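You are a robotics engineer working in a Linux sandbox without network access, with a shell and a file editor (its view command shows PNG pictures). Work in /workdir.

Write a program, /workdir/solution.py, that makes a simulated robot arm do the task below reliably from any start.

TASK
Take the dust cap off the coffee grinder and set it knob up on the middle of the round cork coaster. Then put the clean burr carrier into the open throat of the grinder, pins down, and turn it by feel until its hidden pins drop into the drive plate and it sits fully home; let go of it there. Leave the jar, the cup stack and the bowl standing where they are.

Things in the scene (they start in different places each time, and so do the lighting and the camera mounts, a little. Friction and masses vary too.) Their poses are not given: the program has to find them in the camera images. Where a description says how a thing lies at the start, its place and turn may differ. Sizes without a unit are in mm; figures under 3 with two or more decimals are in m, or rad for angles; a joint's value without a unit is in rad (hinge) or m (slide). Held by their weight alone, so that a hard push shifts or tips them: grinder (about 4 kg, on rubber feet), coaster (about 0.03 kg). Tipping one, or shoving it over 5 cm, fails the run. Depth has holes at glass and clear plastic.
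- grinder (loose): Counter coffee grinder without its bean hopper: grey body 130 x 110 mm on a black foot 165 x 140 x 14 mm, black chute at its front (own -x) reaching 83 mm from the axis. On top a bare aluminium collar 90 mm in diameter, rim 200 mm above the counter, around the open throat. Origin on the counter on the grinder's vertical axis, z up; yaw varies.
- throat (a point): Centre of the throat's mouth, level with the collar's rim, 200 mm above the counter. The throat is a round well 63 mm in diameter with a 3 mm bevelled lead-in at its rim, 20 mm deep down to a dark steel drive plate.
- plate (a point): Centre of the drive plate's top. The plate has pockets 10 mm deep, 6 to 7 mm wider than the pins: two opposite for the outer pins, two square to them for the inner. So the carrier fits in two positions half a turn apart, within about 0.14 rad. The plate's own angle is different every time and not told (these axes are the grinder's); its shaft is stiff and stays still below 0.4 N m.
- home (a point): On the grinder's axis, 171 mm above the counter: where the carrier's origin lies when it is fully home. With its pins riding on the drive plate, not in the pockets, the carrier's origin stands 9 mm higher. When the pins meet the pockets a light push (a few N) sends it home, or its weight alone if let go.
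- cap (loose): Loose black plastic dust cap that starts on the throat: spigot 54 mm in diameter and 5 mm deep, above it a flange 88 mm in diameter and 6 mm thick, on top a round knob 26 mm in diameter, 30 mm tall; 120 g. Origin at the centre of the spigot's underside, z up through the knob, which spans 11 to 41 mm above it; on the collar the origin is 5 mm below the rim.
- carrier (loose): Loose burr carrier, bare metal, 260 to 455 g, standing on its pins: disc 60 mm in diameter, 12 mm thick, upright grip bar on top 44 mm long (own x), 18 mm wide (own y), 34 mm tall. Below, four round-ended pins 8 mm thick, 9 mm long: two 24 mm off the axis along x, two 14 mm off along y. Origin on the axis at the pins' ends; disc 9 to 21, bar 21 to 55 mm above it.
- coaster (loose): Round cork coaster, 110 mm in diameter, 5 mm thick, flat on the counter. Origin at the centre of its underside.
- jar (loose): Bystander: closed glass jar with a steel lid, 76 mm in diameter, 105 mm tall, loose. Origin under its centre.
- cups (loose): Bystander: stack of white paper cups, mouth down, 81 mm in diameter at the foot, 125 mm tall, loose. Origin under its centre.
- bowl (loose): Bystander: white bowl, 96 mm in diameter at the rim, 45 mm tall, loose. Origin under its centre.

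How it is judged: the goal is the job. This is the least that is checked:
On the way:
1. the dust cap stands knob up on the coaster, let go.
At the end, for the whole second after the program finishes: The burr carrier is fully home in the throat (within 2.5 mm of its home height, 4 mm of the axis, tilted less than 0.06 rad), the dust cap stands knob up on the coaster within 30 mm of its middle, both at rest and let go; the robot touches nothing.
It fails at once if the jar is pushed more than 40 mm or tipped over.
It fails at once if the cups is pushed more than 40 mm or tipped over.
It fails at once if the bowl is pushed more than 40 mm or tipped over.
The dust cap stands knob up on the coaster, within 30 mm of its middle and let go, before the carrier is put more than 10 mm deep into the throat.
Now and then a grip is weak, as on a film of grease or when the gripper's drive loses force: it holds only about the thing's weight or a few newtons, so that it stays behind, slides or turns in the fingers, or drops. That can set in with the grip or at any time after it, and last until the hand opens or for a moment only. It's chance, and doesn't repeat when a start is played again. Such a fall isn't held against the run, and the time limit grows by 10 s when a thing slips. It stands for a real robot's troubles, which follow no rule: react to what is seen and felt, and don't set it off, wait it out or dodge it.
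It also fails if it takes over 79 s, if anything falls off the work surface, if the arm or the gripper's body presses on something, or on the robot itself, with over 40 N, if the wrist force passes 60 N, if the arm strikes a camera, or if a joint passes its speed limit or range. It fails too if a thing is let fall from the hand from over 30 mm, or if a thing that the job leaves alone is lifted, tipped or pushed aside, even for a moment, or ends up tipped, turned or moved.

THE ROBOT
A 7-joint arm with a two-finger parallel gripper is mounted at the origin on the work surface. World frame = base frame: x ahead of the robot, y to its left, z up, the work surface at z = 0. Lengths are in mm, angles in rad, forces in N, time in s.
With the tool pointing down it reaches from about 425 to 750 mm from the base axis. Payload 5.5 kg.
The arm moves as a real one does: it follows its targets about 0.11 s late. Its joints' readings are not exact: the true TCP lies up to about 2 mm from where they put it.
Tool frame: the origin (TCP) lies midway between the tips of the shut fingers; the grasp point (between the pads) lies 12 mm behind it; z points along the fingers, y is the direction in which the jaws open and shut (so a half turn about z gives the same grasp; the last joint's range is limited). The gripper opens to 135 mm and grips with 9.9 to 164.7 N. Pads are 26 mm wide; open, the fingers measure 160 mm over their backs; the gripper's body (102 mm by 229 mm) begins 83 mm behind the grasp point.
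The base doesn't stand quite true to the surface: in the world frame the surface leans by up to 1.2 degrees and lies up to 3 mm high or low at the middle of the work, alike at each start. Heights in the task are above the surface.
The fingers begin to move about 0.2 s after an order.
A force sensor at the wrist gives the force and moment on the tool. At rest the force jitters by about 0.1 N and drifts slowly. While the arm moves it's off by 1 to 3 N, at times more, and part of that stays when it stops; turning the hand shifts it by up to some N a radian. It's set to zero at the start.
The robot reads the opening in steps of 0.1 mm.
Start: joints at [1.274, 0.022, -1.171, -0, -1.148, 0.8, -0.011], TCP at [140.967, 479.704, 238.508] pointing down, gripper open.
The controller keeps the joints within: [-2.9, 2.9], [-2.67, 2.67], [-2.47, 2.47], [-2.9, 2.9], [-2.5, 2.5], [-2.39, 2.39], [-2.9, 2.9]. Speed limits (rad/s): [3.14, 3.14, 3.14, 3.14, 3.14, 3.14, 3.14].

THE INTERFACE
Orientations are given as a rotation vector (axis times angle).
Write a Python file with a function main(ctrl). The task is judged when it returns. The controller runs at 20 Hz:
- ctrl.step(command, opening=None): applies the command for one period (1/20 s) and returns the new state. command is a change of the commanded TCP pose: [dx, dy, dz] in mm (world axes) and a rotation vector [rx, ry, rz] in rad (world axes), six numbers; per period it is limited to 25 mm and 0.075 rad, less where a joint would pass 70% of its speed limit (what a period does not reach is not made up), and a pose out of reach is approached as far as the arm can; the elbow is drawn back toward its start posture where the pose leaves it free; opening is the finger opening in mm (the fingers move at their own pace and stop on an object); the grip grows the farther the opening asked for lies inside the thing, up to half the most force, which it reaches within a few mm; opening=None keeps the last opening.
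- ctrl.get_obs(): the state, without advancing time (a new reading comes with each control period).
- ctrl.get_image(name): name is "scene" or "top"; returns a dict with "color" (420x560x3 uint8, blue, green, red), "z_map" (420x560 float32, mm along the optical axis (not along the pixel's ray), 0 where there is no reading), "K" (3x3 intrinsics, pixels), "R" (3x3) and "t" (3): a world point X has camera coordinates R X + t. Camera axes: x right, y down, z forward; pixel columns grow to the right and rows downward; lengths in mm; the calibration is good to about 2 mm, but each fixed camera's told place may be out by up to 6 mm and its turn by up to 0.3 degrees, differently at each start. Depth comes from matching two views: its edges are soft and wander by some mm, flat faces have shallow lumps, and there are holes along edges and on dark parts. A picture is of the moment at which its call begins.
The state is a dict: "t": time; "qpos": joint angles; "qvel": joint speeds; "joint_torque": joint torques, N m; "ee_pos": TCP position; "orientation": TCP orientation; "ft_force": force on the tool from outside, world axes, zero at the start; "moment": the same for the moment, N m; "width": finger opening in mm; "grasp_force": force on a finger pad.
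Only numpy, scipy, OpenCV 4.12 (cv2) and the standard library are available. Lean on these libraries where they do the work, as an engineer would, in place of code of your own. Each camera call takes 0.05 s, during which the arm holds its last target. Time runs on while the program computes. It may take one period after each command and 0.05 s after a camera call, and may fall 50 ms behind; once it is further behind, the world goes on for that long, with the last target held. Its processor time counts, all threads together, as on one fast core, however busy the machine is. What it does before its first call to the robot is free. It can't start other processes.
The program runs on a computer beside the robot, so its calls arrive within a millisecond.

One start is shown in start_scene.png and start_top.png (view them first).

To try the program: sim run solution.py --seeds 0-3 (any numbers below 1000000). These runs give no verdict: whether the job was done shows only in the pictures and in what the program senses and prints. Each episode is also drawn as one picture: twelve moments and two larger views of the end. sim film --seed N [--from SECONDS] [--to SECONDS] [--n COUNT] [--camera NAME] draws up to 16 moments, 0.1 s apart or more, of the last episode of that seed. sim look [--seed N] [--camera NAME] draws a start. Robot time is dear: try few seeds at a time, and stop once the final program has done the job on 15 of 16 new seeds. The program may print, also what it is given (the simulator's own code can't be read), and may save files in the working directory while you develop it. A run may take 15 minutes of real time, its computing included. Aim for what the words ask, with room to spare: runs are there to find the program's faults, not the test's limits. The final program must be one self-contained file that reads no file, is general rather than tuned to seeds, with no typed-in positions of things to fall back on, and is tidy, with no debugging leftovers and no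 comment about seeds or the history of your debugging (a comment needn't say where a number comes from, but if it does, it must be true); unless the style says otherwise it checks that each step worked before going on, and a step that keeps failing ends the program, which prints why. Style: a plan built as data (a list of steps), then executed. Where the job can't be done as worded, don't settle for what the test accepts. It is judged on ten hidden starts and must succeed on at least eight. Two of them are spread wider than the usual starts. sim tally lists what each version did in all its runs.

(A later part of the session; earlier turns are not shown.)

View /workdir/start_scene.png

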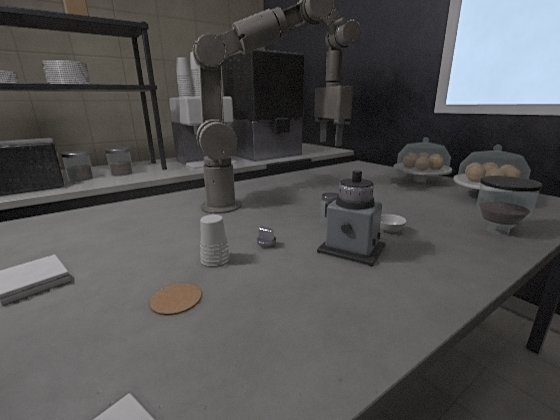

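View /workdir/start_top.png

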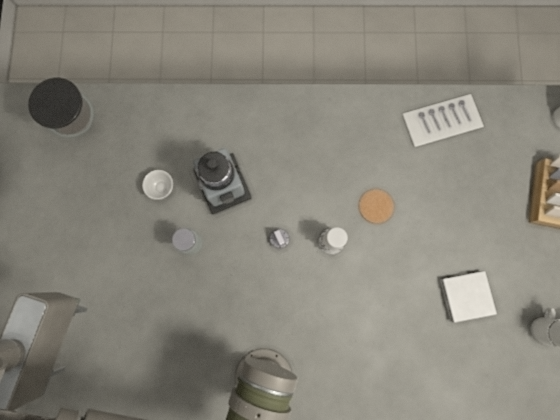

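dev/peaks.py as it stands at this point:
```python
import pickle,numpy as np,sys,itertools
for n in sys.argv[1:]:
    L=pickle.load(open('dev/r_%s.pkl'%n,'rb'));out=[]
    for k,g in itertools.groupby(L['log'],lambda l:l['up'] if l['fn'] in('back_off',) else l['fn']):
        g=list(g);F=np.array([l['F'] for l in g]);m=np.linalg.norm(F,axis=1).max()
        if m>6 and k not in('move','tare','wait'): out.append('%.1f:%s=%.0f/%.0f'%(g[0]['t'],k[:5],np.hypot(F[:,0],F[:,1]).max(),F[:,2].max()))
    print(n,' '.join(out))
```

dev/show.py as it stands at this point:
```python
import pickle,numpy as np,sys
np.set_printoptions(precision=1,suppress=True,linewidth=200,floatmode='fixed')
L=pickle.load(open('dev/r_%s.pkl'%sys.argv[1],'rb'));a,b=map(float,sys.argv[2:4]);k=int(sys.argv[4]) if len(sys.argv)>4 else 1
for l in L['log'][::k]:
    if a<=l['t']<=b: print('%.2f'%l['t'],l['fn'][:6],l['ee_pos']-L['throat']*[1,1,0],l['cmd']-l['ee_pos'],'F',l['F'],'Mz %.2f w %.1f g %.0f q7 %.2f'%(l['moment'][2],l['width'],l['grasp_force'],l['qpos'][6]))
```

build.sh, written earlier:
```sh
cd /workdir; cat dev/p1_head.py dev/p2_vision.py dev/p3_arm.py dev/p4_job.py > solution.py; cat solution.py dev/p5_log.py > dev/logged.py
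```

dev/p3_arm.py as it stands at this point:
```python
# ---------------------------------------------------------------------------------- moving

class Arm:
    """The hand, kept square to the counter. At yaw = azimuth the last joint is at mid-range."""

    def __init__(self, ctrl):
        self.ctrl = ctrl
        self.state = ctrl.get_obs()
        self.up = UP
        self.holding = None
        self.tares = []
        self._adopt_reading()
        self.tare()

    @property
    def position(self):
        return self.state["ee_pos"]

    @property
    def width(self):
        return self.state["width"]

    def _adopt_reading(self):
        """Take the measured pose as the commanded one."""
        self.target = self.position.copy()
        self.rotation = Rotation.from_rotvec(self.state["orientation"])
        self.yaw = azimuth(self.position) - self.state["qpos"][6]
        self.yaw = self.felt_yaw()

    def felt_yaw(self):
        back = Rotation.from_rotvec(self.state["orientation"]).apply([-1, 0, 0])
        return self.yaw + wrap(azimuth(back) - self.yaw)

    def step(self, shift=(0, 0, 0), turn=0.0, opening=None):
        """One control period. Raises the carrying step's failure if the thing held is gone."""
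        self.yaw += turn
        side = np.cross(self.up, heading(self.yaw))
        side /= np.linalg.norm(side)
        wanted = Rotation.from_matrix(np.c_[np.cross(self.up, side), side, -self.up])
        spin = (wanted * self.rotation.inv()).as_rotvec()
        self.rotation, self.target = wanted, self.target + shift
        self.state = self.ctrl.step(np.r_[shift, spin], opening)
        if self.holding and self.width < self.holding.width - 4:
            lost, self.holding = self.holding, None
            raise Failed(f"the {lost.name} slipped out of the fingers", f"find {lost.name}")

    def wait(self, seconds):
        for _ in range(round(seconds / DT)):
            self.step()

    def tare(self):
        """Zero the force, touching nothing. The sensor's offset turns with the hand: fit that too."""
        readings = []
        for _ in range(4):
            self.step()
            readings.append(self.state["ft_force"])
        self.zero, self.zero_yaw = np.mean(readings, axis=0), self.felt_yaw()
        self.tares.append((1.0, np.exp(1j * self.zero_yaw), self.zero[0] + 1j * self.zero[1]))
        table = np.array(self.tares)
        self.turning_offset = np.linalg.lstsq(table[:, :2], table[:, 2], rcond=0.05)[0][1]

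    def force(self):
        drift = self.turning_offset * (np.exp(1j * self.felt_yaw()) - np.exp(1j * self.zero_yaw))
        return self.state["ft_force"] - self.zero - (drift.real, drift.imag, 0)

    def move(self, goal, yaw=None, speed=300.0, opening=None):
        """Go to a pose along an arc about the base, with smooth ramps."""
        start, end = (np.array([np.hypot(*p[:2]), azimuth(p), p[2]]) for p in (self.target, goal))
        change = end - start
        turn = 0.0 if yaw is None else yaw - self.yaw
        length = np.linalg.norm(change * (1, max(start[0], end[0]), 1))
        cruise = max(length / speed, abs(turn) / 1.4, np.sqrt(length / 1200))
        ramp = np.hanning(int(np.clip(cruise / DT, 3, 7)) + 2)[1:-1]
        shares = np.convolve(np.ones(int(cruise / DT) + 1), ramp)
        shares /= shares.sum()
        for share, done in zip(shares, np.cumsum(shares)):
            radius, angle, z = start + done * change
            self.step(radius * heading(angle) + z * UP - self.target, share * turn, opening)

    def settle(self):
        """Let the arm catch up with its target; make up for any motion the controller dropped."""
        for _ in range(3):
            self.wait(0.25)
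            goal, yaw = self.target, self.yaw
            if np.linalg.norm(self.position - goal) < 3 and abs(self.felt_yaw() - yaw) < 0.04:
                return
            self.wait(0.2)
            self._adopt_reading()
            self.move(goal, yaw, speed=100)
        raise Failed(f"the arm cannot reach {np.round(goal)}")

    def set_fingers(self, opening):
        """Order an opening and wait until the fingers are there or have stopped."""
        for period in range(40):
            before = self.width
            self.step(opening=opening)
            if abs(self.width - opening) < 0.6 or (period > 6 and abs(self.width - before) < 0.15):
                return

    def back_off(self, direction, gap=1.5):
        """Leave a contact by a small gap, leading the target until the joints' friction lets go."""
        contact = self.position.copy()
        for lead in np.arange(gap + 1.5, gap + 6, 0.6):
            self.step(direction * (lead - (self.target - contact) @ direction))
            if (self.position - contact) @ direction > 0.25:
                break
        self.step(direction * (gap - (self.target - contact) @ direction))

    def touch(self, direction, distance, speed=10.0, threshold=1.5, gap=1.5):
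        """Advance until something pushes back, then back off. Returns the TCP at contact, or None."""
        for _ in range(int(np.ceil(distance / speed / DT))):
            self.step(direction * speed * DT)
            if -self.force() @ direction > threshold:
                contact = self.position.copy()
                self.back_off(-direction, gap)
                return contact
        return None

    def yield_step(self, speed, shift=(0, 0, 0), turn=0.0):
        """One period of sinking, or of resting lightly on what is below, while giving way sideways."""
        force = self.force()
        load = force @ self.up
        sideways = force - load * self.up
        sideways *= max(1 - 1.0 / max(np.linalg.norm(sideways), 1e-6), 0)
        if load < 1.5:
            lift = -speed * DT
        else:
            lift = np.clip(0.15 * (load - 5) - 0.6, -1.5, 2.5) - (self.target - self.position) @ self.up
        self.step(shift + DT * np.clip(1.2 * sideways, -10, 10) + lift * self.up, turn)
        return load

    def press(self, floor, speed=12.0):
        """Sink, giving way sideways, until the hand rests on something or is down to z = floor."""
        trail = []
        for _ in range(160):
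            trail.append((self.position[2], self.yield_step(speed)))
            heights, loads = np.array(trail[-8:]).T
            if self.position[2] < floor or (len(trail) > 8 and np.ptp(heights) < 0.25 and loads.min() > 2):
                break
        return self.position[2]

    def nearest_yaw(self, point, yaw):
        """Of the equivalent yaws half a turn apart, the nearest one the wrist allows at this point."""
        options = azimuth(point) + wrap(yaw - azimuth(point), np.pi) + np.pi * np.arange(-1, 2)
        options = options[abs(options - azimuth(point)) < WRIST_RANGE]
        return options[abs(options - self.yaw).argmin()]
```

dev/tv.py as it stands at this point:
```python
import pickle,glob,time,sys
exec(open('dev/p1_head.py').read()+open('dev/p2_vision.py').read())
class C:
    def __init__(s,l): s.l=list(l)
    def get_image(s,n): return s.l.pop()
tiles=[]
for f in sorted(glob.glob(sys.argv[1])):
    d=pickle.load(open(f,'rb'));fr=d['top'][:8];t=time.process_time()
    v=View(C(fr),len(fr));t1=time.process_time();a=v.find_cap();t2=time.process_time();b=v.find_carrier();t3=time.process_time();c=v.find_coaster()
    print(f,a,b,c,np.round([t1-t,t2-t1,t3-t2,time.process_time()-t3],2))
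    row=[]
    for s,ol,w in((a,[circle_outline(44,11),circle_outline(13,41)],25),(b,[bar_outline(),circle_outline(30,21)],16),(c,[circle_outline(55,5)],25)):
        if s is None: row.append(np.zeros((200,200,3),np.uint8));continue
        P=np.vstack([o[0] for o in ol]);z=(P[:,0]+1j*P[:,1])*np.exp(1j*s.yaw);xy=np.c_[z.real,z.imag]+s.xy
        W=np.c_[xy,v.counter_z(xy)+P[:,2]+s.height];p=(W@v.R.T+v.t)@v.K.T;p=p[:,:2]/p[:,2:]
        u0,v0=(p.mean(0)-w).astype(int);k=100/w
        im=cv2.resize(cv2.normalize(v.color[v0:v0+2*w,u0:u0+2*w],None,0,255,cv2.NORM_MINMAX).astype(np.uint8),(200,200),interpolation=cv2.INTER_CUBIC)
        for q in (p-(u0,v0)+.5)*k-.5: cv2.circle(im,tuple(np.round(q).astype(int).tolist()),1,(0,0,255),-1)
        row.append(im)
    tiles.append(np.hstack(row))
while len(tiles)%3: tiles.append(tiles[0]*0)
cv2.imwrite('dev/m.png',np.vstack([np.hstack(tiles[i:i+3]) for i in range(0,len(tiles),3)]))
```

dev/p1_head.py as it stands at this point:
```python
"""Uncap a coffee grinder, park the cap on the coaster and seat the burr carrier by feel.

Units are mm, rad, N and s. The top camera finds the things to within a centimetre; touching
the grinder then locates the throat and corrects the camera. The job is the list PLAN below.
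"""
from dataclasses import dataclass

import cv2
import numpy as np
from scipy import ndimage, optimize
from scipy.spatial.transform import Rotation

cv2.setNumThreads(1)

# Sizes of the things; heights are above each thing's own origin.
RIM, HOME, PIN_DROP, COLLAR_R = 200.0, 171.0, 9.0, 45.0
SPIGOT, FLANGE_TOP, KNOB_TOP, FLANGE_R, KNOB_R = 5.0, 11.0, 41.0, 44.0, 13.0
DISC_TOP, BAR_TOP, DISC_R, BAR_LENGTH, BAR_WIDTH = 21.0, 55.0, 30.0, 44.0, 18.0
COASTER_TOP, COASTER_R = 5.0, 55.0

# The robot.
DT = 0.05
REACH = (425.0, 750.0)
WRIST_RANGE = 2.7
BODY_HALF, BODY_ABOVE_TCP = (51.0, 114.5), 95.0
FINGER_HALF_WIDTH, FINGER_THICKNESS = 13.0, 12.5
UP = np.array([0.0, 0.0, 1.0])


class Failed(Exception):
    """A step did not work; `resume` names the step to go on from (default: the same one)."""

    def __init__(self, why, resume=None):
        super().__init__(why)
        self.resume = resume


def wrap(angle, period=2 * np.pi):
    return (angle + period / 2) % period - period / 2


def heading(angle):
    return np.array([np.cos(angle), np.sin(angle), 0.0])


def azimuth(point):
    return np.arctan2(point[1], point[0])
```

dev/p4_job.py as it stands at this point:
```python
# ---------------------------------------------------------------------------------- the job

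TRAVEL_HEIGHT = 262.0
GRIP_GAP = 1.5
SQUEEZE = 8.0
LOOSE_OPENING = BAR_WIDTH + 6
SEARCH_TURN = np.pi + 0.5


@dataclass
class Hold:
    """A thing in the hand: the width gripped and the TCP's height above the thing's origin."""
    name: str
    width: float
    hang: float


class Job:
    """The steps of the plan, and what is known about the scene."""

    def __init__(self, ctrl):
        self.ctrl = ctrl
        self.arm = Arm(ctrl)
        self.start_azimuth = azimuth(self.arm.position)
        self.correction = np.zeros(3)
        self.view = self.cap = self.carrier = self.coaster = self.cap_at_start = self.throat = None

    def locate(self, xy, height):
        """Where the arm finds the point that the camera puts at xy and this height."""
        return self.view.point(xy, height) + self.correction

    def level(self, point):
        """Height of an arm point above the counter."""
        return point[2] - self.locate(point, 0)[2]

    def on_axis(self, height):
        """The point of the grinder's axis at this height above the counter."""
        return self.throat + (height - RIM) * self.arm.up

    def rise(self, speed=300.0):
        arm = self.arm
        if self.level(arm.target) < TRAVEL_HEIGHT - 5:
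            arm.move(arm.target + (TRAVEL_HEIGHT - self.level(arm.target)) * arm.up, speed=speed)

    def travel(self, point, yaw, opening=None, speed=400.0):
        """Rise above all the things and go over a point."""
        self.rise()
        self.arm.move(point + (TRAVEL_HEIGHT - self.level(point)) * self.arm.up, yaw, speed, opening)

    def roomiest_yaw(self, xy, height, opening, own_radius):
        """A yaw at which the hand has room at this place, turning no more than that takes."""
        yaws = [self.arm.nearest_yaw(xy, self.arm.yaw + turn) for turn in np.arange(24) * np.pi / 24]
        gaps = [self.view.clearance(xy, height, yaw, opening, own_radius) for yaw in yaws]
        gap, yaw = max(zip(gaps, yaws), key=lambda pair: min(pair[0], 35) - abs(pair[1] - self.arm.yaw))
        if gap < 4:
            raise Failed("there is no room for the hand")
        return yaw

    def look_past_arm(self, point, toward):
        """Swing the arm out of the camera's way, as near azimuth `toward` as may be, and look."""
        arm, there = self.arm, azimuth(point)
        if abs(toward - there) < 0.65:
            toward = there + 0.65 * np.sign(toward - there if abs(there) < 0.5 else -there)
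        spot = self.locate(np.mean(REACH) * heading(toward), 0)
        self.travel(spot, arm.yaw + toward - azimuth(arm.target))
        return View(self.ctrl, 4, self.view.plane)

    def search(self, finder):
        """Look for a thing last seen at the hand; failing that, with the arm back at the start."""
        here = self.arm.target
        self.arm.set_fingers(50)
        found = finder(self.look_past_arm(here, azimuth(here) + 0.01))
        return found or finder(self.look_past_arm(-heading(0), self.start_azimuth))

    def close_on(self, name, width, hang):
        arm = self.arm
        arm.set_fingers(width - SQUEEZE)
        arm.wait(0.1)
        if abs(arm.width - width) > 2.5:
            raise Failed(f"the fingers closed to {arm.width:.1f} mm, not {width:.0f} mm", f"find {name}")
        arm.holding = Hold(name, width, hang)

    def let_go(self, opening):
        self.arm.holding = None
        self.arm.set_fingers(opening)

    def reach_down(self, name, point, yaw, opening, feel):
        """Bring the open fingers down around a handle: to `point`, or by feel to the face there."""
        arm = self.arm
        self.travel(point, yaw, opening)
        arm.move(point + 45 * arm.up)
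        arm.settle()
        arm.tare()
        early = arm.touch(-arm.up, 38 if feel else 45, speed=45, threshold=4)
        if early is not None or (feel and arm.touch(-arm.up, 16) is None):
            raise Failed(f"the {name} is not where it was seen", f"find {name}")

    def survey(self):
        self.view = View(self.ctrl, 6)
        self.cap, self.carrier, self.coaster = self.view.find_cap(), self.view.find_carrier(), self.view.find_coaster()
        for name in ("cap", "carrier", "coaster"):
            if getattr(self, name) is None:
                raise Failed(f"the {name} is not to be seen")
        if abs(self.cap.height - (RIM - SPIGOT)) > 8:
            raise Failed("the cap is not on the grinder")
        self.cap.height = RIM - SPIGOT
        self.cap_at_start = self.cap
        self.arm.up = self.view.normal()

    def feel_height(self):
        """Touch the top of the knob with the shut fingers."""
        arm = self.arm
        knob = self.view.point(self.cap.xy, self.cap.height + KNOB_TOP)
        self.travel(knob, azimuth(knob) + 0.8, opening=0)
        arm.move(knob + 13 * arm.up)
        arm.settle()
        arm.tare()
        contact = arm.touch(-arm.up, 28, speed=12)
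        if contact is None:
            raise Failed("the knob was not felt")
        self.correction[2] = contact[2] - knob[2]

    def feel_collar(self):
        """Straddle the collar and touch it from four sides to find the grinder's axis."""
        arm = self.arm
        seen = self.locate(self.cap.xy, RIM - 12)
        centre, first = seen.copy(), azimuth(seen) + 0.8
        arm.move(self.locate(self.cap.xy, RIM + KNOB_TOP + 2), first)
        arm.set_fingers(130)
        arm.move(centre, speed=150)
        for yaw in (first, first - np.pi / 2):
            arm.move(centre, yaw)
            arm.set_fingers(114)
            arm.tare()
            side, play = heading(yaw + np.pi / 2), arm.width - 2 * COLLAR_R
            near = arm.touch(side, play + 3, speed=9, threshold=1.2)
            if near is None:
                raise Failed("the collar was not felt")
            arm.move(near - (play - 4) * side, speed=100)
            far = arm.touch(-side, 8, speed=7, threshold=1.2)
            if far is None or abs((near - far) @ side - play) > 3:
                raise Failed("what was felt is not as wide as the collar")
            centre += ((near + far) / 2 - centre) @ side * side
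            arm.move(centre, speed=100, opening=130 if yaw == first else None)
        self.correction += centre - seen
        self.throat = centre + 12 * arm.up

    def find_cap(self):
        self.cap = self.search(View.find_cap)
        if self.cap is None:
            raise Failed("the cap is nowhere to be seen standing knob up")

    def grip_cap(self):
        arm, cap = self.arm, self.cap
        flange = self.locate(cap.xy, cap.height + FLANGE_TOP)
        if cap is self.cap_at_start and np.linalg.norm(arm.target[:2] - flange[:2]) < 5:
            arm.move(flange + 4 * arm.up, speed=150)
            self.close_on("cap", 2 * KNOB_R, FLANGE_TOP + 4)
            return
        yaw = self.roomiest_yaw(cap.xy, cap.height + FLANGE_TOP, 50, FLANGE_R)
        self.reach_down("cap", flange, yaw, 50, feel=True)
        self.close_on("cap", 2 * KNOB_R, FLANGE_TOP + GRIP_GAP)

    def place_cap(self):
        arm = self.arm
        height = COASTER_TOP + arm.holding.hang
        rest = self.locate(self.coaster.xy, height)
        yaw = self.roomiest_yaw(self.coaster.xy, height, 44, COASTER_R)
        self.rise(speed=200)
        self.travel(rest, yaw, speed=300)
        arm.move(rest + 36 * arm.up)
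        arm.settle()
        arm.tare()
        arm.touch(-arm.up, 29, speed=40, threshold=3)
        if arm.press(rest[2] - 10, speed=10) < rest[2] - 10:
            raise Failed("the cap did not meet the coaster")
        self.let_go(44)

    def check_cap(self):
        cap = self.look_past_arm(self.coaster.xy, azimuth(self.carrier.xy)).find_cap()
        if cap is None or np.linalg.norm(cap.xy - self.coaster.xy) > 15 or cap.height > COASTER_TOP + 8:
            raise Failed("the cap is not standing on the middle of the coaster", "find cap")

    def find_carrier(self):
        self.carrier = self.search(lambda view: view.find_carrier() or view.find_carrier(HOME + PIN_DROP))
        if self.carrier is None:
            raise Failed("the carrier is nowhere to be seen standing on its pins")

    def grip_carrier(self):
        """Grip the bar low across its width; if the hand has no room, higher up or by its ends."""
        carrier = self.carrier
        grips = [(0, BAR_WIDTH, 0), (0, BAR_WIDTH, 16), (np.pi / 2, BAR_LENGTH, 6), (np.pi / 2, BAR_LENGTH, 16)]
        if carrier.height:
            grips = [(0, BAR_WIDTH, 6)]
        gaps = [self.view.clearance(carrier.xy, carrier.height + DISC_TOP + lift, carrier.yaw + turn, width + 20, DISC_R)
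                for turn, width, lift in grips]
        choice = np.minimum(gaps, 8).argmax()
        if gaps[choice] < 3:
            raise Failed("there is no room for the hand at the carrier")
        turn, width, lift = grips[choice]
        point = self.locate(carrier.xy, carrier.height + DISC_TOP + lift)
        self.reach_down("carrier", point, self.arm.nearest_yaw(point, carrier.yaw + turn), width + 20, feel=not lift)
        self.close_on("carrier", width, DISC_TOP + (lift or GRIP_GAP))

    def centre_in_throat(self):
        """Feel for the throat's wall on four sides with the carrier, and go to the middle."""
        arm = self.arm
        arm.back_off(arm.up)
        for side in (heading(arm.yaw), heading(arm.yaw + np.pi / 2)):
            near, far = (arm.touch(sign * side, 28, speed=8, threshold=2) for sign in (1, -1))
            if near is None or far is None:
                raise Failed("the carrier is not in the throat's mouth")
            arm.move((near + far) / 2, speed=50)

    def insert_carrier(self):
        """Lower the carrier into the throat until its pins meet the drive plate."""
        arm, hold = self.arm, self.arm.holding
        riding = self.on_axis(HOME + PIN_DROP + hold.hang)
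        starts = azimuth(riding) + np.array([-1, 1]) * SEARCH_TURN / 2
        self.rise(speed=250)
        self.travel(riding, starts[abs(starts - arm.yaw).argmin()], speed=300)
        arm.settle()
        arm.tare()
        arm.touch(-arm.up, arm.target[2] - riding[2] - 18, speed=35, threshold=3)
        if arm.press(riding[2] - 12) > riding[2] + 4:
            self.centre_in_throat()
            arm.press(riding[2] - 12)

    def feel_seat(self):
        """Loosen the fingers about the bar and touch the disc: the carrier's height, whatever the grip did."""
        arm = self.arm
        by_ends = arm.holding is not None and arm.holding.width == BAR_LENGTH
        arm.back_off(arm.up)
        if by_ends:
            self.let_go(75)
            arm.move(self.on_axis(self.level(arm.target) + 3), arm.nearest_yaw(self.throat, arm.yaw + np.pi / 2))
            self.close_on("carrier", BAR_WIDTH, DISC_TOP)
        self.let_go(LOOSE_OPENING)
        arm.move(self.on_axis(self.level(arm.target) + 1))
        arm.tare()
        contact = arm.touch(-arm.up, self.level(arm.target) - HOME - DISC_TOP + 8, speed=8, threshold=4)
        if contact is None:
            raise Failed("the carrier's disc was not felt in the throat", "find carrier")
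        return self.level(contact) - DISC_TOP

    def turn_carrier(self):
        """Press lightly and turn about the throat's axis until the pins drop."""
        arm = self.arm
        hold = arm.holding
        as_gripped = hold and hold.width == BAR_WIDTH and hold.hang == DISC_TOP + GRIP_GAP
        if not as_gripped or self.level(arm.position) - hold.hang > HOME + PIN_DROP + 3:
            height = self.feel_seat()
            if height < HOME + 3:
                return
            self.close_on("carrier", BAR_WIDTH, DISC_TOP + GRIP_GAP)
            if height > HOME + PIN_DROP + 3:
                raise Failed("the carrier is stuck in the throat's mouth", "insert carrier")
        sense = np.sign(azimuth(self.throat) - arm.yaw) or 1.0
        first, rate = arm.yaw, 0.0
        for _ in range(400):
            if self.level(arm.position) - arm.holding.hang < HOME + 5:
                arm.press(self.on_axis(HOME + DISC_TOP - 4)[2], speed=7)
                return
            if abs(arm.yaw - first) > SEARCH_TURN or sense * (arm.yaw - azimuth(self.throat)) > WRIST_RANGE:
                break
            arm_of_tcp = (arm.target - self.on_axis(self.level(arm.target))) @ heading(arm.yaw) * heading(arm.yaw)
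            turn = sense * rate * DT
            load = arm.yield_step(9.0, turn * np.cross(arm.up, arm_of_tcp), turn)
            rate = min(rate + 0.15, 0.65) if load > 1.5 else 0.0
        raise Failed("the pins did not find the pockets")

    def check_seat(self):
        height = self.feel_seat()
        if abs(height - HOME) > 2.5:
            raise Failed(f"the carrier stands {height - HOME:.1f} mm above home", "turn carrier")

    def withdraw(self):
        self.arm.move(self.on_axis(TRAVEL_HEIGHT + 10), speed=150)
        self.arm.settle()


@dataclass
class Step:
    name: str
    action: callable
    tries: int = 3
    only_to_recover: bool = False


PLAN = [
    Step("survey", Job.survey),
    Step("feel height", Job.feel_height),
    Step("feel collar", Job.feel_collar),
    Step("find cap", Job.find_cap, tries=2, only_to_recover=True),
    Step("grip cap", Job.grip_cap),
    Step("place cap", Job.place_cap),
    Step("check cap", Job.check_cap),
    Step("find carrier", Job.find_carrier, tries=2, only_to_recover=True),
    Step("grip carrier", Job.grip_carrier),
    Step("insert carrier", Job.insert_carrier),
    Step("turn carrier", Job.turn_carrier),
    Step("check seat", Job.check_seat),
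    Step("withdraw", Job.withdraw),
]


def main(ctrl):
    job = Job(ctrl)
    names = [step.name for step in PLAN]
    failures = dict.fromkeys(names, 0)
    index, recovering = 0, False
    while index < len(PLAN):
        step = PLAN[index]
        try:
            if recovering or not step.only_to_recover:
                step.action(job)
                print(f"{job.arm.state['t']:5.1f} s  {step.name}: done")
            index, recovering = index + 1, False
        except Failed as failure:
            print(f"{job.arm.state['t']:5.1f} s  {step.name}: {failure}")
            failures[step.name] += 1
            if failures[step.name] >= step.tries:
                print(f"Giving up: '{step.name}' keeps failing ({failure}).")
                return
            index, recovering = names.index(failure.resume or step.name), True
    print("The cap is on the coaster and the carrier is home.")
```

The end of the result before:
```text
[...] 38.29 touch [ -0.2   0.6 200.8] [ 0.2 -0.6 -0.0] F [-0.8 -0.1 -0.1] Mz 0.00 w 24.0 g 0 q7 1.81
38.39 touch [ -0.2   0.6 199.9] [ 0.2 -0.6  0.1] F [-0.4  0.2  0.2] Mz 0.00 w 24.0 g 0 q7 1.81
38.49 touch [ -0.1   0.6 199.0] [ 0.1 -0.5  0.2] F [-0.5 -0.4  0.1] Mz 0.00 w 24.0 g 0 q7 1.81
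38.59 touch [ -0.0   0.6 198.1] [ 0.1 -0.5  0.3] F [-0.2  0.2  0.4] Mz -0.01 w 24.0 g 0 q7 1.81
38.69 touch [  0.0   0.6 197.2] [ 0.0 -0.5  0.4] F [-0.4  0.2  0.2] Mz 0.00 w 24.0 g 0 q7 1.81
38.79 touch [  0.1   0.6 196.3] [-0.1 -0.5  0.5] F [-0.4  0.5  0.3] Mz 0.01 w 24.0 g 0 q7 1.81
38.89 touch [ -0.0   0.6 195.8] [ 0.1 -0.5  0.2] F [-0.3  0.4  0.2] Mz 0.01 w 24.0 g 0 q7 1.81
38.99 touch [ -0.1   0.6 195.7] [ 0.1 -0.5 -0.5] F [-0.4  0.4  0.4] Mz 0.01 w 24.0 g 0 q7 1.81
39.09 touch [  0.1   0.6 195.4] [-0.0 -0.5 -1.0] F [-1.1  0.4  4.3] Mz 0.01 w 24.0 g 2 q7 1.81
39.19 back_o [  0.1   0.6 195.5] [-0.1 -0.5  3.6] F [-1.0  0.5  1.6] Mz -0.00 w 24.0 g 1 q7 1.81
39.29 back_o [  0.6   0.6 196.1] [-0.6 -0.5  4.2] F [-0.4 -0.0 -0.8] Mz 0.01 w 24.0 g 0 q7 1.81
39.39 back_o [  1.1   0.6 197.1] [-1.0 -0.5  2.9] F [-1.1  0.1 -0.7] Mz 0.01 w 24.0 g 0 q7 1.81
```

```bash
cd /workdir; cat > dev/sub.py <<'E'
def sub(f,pairs):
    s=open(f).read()
    for a,b in pairs:
        assert s.count(a)==1,a
        s=s.replace(a,b)
    open(f,'w').write(s)
def between(f,a,b,new):
    s=open(f).read();i=s.index(a);j=s.index(b,i);open(f,'w').write(s[:i]+new+s[j:])
E
python3 - <<'E'
import sys;sys.path.insert(0,'dev')
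from sub import *
between('dev/p3_arm.py','    def yield_step','    def nearest_yaw','''    def yield_step(self, speed, push=6.0, shift=(0, 0, 0), turn=0.0):
        """One period of sinking, or of resting on what is below with about `push` N, giving way sideways."""
        force, lead = self.force(), self.target - self.position
        load, lead_up = force @ self.up, lead @ self.up
        force_aside, lead_aside = force - load * self.up, lead - lead_up * self.up
        give = np.clip(3.0 * beyond(force_aside, 1.0), -10, 10) * DT
        if give @ lead_aside <= 0:
            give -= 0.4 * beyond(lead_aside, 1.0)
        lift = -speed * DT if load < 1.5 else np.clip(0.25 * (load - push) - 0.5, -2.5, 2.5) - lead_up
        self.step(shift + give + lift * self.up, turn)
        return load

    def press(self, expected, floor, speed=12.0, push=6.0):
        """Sink until the hand rests on something or passes z = floor; persist while above z = expected."""
        trail = []
        for _ in range(160):
            trail.append((self.position[2], self.yield_step(speed, push)))
            patience = 30 if self.position[2] > expected else 5
            heights, loads = np.array(trail[-patience:]).T
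            at_rest = len(trail) > patience and np.ptp(heights) < 0.25 and np.median(loads) > 2
            if at_rest or self.position[2] < floor:
                break
        return self.position[2]

''')
sub('dev/p1_head.py',[('def heading(','''def beyond(vector, dead_band):
    """The part of a vector that exceeds a dead band."""
    return vector * max(1 - dead_band / max(np.linalg.norm(vector), 1e-9), 0)


def heading(''')])
sub('dev/p4_job.py',[
('arm.press(rest[2] - 10, speed=10) <','arm.press(np.inf, rest[2] - 10, speed=9, push=3) <'),
('''        if arm.press(riding[2] - 12) > riding[2] + 4:
            self.centre_in_throat()
            arm.press(riding[2] - 12)
''','''        if arm.press(riding[2] + 3, riding[2] - 12, push=9) > riding[2] + 3:
            self.centre_in_throat()
            arm.press(riding[2] + 3, riding[2] - 12, push=9)
'''),
('''        contact = arm.touch(-arm.up, self.level''','''        arm.touch(-arm.up, self.level(arm.target) - HOME - PIN_DROP - DISC_TOP - 5, speed=25, threshold=4)
        contact = arm.touch(-arm.up, self.level'''),
])
between('dev/p4_job.py','        sense = np.sign','    def check_seat','''        sense = np.sign(azimuth(self.throat) - arm.yaw) or 1.0
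        first, rate, riding, free_torque = arm.yaw, 0.0, -np.inf, 0.0
        for _ in range(300):
            height = self.level(arm.position) - arm.holding.hang
            if height < HOME + 4.5:
                arm.press(np.inf, self.on_axis(HOME + DISC_TOP - 4)[2], speed=7, push=4)
                return
            if abs(arm.yaw - first) > SEARCH_TURN or sense * (arm.yaw - azimuth(self.throat)) > WRIST_RANGE:
                break
            off_axis = (arm.target - self.on_axis(self.level(arm.target))) @ heading(arm.yaw) * heading(arm.yaw)
            turn = sense * rate * DT
            load = arm.yield_step(9.0, 6.0, turn * np.cross(arm.up, off_axis), turn)
            torque = -sense * arm.state["moment"] @ arm.up
            if rate == 0 and riding == -np.inf and load > 1.5:
                riding = height
            if height > riding - 1.2:
                free_torque += 0.3 * (torque - free_torque)
                rate = min(rate + 0.15, 0.65) if load > 1.5 else 0.0
            elif torque > free_torque + 0.2:
                rate = -0.15
            else:
                rate = 0.2 if load > 1.5 else 0.0
        raise Failed("the pins did not find the pockets")

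''')
E
sh dev/build.sh; sim run dev/logged.py --seeds 5-10 | grep -v -e 'survey: done' -e 'feel height: done' -e 'grip cap: done' -e 'withdraw: done' -e printed
```

```text
seed 5: ran (33.45 s, 0.7 s of it while the program computed)
  peaks (forces smoothed over 0.04 s; joint_speed as a share of its limit): {'wrist_N': 15.88, 'joint_speed': 0.43}
     16.0 s  feel collar: done
     23.0 s  place cap: done
     25.5 s  check cap: the cap is not standing on the middle of the coaster
     28.6 s  find cap: the cap is nowhere to be seen standing knob up
     31.8 s  find cap: the cap is nowhere to be seen standing knob up
    Giving up: 'find cap' keeps failing (the cap is nowhere to be seen standing knob up).
    log 704_24 corr [0.3 2.4 5.3] carrier (array([514., 295.]), np.float64(0.23), np.float64(132.0)) coaster [307. 352.] toff (3+2.3j)
seed 6: ran (43.61 s, 0.61 s of it while the program computed)
  peaks (forces smoothed over 0.04 s; joint_speed as a share of its limit): {'wrist_N': 17.3, 'joint_speed': 0.43}
     15.6 s  feel collar: done
     22.2 s  place cap: done
     25.1 s  check cap: done
     30.2 s  grip carrier: done
     36.6 s  insert carrier: done
     39.3 s  turn carrier: done
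       seat -0.13
     41.2 s  check seat: done
    The cap is on the coaster and the carrier is home.
    log 592_76 corr [0.1 1.4 4.7] carrier (array([393., 297.]), np.float64(2.78), np.float64(134.6)) coaster [ 532. -170.] toff (5.3-0.6j)
seed 7: ran (49.82 s, 0.57 s of it while the program computed)
  peaks (forces smoothed over 0.04 s; joint_speed as a share of its limit): {'wrist_N': 13.84, 'joint_speed': 0.44}
     16.2 s  feel collar: done
     22.5 s  place cap: done
     25.2 s  check cap: done
     32.1 s  grip carrier: done
     39.9 s  insert carrier: done
     45.5 s  turn carrier: done
       seat -0.01
     47.4 s  check seat: done
    The cap is on the coaster and the carrier is home.
    log 572_12 corr [7.9 3.6 8.2] carrier (array([ 637., -275.]), np.float64(2.37), np.float64(110.5)) coaster [535. 228.] toff (2.3-2.2j)
seed 8: ran (45.01 s, 0.46 s of it while the program computed)
  peaks (forces smoothed over 0.04 s; joint_speed as a share of its limit): {'wrist_N': 20.37, 'joint_speed': 0.43}
     15.7 s  feel collar: done
     22.6 s  place cap: done
     25.8 s  check cap: done
     30.9 s  grip carrier: done
     37.6 s  insert carrier: done
     40.6 s  turn carrier: done
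       seat -0.1
     42.6 s  check seat: done
    The cap is on the coaster and the carrier is home.
    log 628_108 corr [-1.2  3.5  4.1] carrier (array([462., 416.]), np.float64(0.08), np.float64(71.6)) coaster [ 587. -246.] toff (-6.4+2.2j)
seed 9: ran (42.63 s, 0.38 s of it while the program computed)
  peaks (forces smoothed over 0.04 s; joint_speed as a share of its limit): {'wrist_N': 19.04, 'joint_speed': 0.43}
     15.6 s  feel collar: done
     21.9 s  place cap: done
     24.4 s  check cap: done
     29.4 s  grip carrier: done
     35.4 s  insert carrier: done
     38.3 s  turn carrier: done
       seat -0.13
     40.2 s  check seat: done
    The cap is on the coaster and the carrier is home.
    log 560_-112 corr [-3.7 -2.4 -2. ] carrier (array([ 518., -301.]), np.float64(1.0), np.float64(15.7)) coaster [483.  94.] toff (0.1-3.6j)
seed 10: ran (43.9 s, 0.4 s of it while the program computed)
  peaks (forces smoothed over 0.04 s; joint_speed as a share of its limit): {'wrist_N': 17.68, 'joint_speed': 0.44}
     15.8 s  feel collar: done
     22.9 s  place cap: done
     26.4 s  check cap: done
     31.9 s  grip carrier: done
     39.5 s  insert carrier: done
     39.8 s  turn carrier: done
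       seat -0.12
     41.5 s  check seat: done
    The cap is on the coaster and the carrier is home.
    log 700_44 corr [3.5 0.7 0.6] carrier (array([414., 267.]), np.float64(1.33), np.float64(102.6)) coaster [ 553. -411.] toff (-0+2.6j)
seed 5 drawn, picture: /workdir/pics/film_16_5.png
seed 6 drawn, picture: /workdir/pics/film_16_6.png
seed 7 drawn, picture: /workdir/pics/film_16_7.png
seed 8 drawn, picture: /workdir/pics/film_16_8.png
seed 9 drawn, picture: /workdir/pics/film_16_9.png
seed 10 drawn, picture: /workdir/pics/film_16_10.png
6 run
```

View /workdir/pics/film_16_5.png

```bash
cd /workdir; python3 dev/peaks.py 704_24 592_76 572_12 628_108 560_-112 700_44; python3 dev/show.py 704_24 16.5 23.4 4
python3 - <<'E'
import pickle,cv2,numpy as np,glob
L=pickle.load(open('dev/r_704_24.pkl','rb'))['top'][::-1];print(len(L))
cv2.imwrite('dev/m.png',np.hstack([L[i]['color'] for i in (6,10,14)]))
for f in sorted(glob.glob('dev/r_*')):
    g=[(round(l['t'],1),round(l['grasp_force'])) for l in pickle.load(open(f,'rb'))['log'] if l['hold'] and l['grasp_force']<70]
    print(f,g[:3],len(g))
E
```

View /workdir/dev/m.png

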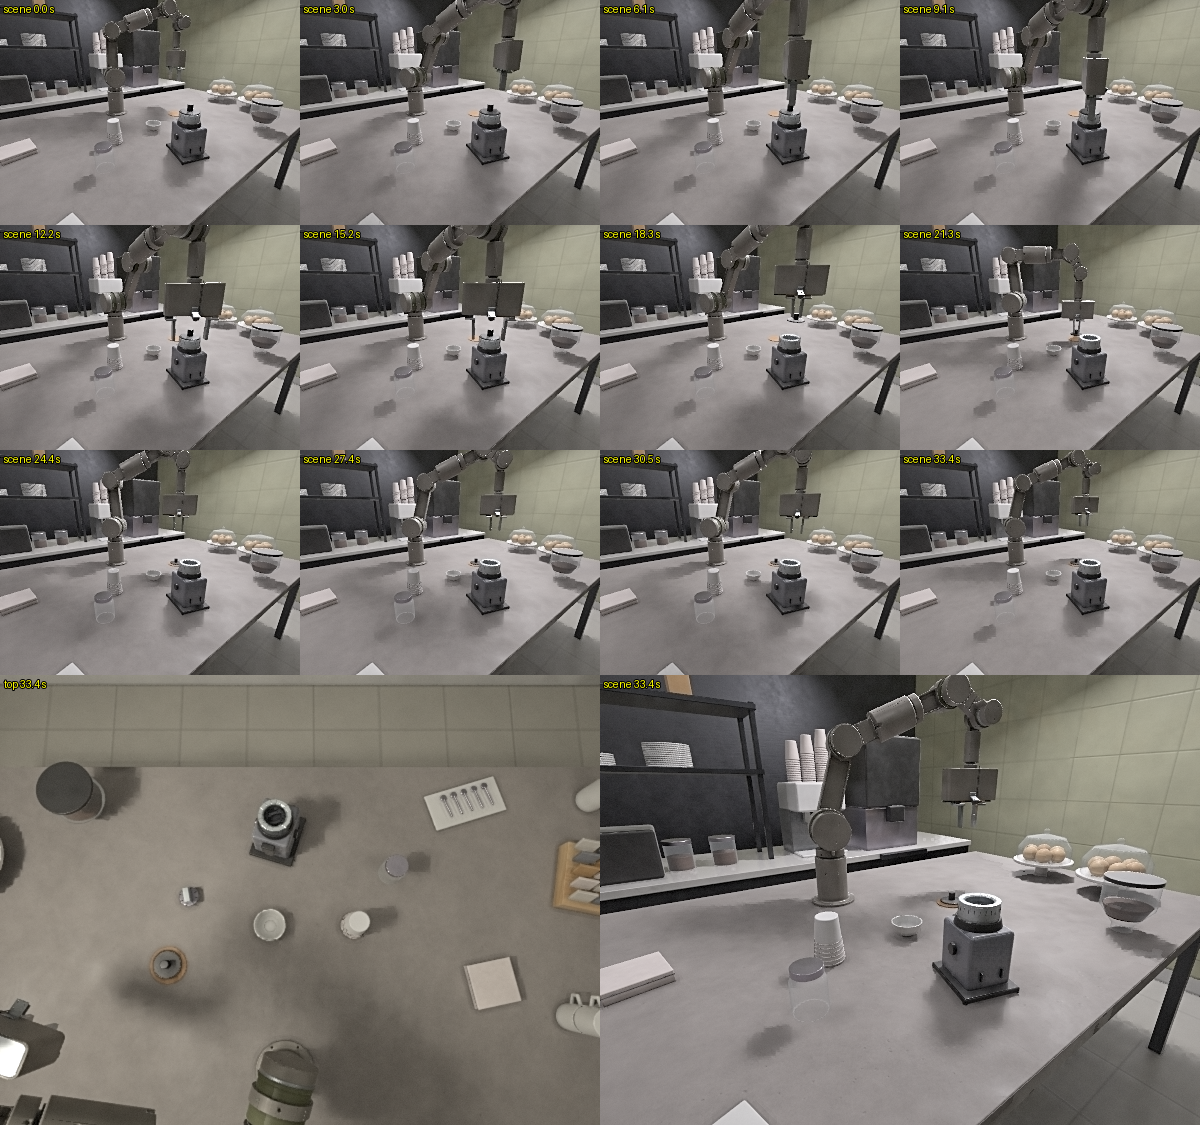

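```text
704_24 22.2:yield=5/16 22.6:set_f=4/16
592_76 4.1:touch=2/11 20.7:yield=3/11 21.8:set_f=3/11 27.7:touch=3/9 34.6:yield=2/9 40.3:touch=4/18
572_12 4.2:touch=1/7 21.1:yield=3/11 22.1:set_f=3/11 29.3:touch=3/6 36.5:yield=8/18 45.5:feel_=2/11 45.8:set_f=10/9 46.5:touch=1/7
628_108 4.0:touch=1/11 21.1:yield=2/10 22.2:set_f=1/7 28.2:touch=2/9 35.4:yield=5/23 40.6:feel_=4/10 40.9:set_f=6/3 41.7:touch=4/19
560_-112 4.3:touch=1/9 20.5:yield=5/14 21.5:set_f=5/14 26.8:touch=2/8 33.4:yield=3/11 39.3:touch=4/19
700_44 21.7:yield=5/16 22.5:set_f=6/17 29.1:touch=2/10 36.6:yield=5/11 39.8:feel_=1/11 40.7:touch=5/19
16.64 set_fi [  0.4  -0.1 214.9] [-0.4  0.1 -0.9] F [ 0.6 -0.1  0.1] Mz 0.23 w 82.2 g 0 q7 0.76
16.84 set_fi [  0.6  -0.1 215.1] [-0.6  0.1 -1.0] F [ 0.3 -0.2  0.1] Mz 0.22 w 41.9 g 0 q7 0.76
17.04 wait [  0.8  -0.0 215.2] [-0.7  0.1 -1.1] F [ 0.2 -0.3 -1.0] Mz 0.22 w 24.9 g 82 q7 0.76
17.24 move [ -0.3  -0.1 215.5] [0.3 0.1 7.9] F [ 0.2  0.1 -3.2] Mz 0.22 w 24.9 g 82 q7 0.76
17.44 move [ -1.0  -0.1 239.8] [ 0.8 -0.1 16.9] F [-0.0  0.3 -0.8] Mz 0.22 w 24.9 g 62 q7 0.76
17.64 move [ -0.7  -0.2 264.5] [0.3 0.4 1.6] F [-0.2  0.1  0.1] Mz 0.21 w 24.8 g 82 q7 0.76
17.84 move [ -4.5   8.6 264.7] [-8.9 18.4  1.3] F [ 1.2 -2.7 -2.6] Mz 0.23 w 24.8 g 82 q7 0.78
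18.04 move [-27.1  52.7 264.4] [-14.8  24.5   1.6] F [ 1.0  0.7 -0.1] Mz 0.21 w 24.8 g 82 q7 0.84
18.24 move [-57.5 102.0 264.8] [-16.5  21.7   1.1] F [-0.3  0.6 -1.3] Mz 0.23 w 24.8 g 82 q7 0.92
18.44 move [-91.4 146.6 265.0] [-17.9  19.1   0.9] F [ 1.1 -0.2 -1.3] Mz 0.22 w 24.8 g 82 q7 1.00
18.64 move [-128.2  186.8  265.2] [-19.0  16.5   0.7] F [-0.1  0.4 -1.6] Mz 0.21 w 24.8 g 82 q7 1.08
18.84 move [-167.3  222.2  265.3] [-19.9  13.8   0.5] F [ 0.4  0.7 -1.3] Mz 0.21 w 24.8 g 82 q7 1.16
19.04 move [-208.4  252.9  265.4] [-20.3  11.2   0.4] F [-0.0  0.5 -1.8] Mz 0.20 w 24.8 g 82 q7 1.23
19.24 move [-250.8  278.8  265.6] [-20.5   8.5   0.2] F [ 0.9  0.4 -1.1] Mz 0.22 w 24.8 g 82 q7 1.31
19.44 move [-294.1  299.7  265.7] [-20.4   5.9   0.0] F [ 0.3 -0.2 -0.4] Mz 0.22 w 24.8 g 82 q7 1.39
19.64 move [-337.8  315.9  265.8] [-20.1   3.4  -0.2] F [ 0.5  1.4 -1.8] Mz 0.23 w 24.8 g 82 q7 1.47
19.84 move [-380.4  326.9  266.0] [-14.3   0.3  -0.4] F [-1.0  0.6 -1.3] Mz 0.21 w 24.8 g 82 q7 1.55
20.04 move [-401.5  330.7  266.1] [ 0.8 -2.5 -1.0] F [-0.7 -0.2 -1.1] Mz 0.21 w 24.8 g 82 q7 1.58
20.24 move [-401.2  329.7  255.8] [  0.6  -1.3 -20.1] F [ 0.4 -0.0  0.5] Mz 0.21 w 24.8 g 82 q7 1.59
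20.44 move [-402.7  327.7  206.4] [  2.5   1.0 -29.1] F [-0.2 -0.7 -1.4] Mz 0.23 w 24.8 g 82 q7 1.59
20.64 move [-402.9  327.5  147.6] [  3.0   1.5 -29.2] F [-0.1 -0.8 -2.4] Mz 0.21 w 24.8 g 82 q7 1.59
20.84 move [-401.6  329.0   94.1] [  2.0   0.4 -26.0] F [ 0.8  0.1 -2.4] Mz 0.22 w 24.8 g 82 q7 1.59
21.04 wait [-401.1  329.5   64.6] [ 1.5 -0.2 -5.0] F [ 0.3 -0.3 -1.9] Mz 0.23 w 24.8 g 82 q7 1.59
21.24 wait [-399.9  330.0   61.6] [ 0.3 -0.6 -1.9] F [ 1.2 -0.3 -0.8] Mz 0.23 w 24.8 g 82 q7 1.59
21.44 tare [-399.5  329.8   60.7] [-0.1 -0.5 -1.1] F [ 0.7 -0.2 -1.0] Mz 0.22 w 24.8 g 82 q7 1.59
21.64 touch [-399.6  329.8   56.1] [ 0.0 -0.3 -4.5] F [-0.9 -0.1  0.0] Mz 0.23 w 24.8 g 82 q7 1.59
21.84 touch [-399.6  329.8   47.9] [ 0.1 -0.3 -4.3] F [-0.3  0.3 -0.3] Mz 0.23 w 24.8 g 82 q7 1.59
22.04 touch [-399.5  329.9   40.0] [ 0.0 -0.4 -4.4] F [-0.4 -0.3 -0.1] Mz 0.22 w 24.8 g 82 q7 1.59
22.24 yield_ [-399.4  329.9   32.0] [-0.0 -0.4 -2.9] F [-0.3  0.6 -0.8] Mz 0.21 w 24.8 g 82 q7 1.59
22.44 yield_ [-399.4  329.9   30.2] [-0.8 -1.0  2.5] F [-3.1 -2.8 15.7] Mz 0.22 w 24.8 g 82 q7 1.59
22.64 set_fi [-399.4  329.9   30.2] [-1.8 -1.9  2.5] F [-3.4 -2.9 15.5] Mz 0.21 w 24.8 g 82 q7 1.59
22.84 set_fi [-399.6  329.7   29.9] [-1.6 -1.7  2.8] F [-2.1 -1.6  1.0] Mz 0.22 w 29.2 g 0 q7 1.59
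23.04 set_fi [-400.2  329.0   30.8] [-1.0 -1.0  1.9] F [-0.5  0.2  0.5] Mz 0.23 w 43.7 g 0 q7 1.59
23.24 move [-401.0  328.1   34.0] [-0.3 -0.3 16.1] F [-0.8  0.5 -2.0] Mz 0.23 w 44.0 g 0 q7 1.59
26
dev/r_560_-112.pkl [] 0
dev/r_572_12.pkl [] 0
dev/r_592_76.pkl [] 0
dev/r_628_108.pkl [] 0
dev/r_632_-44.pkl [] 0
dev/r_640_-4.pkl [] 0
dev/r_648_64.pkl [] 0
dev/r_656_-68.pkl [] 0
dev/r_656_-84.pkl [] 0
dev/r_700_44.pkl [] 0
dev/r_704_24.pkl [(17.4, 62), (17.5, 13), (17.5, 9)] 3
```

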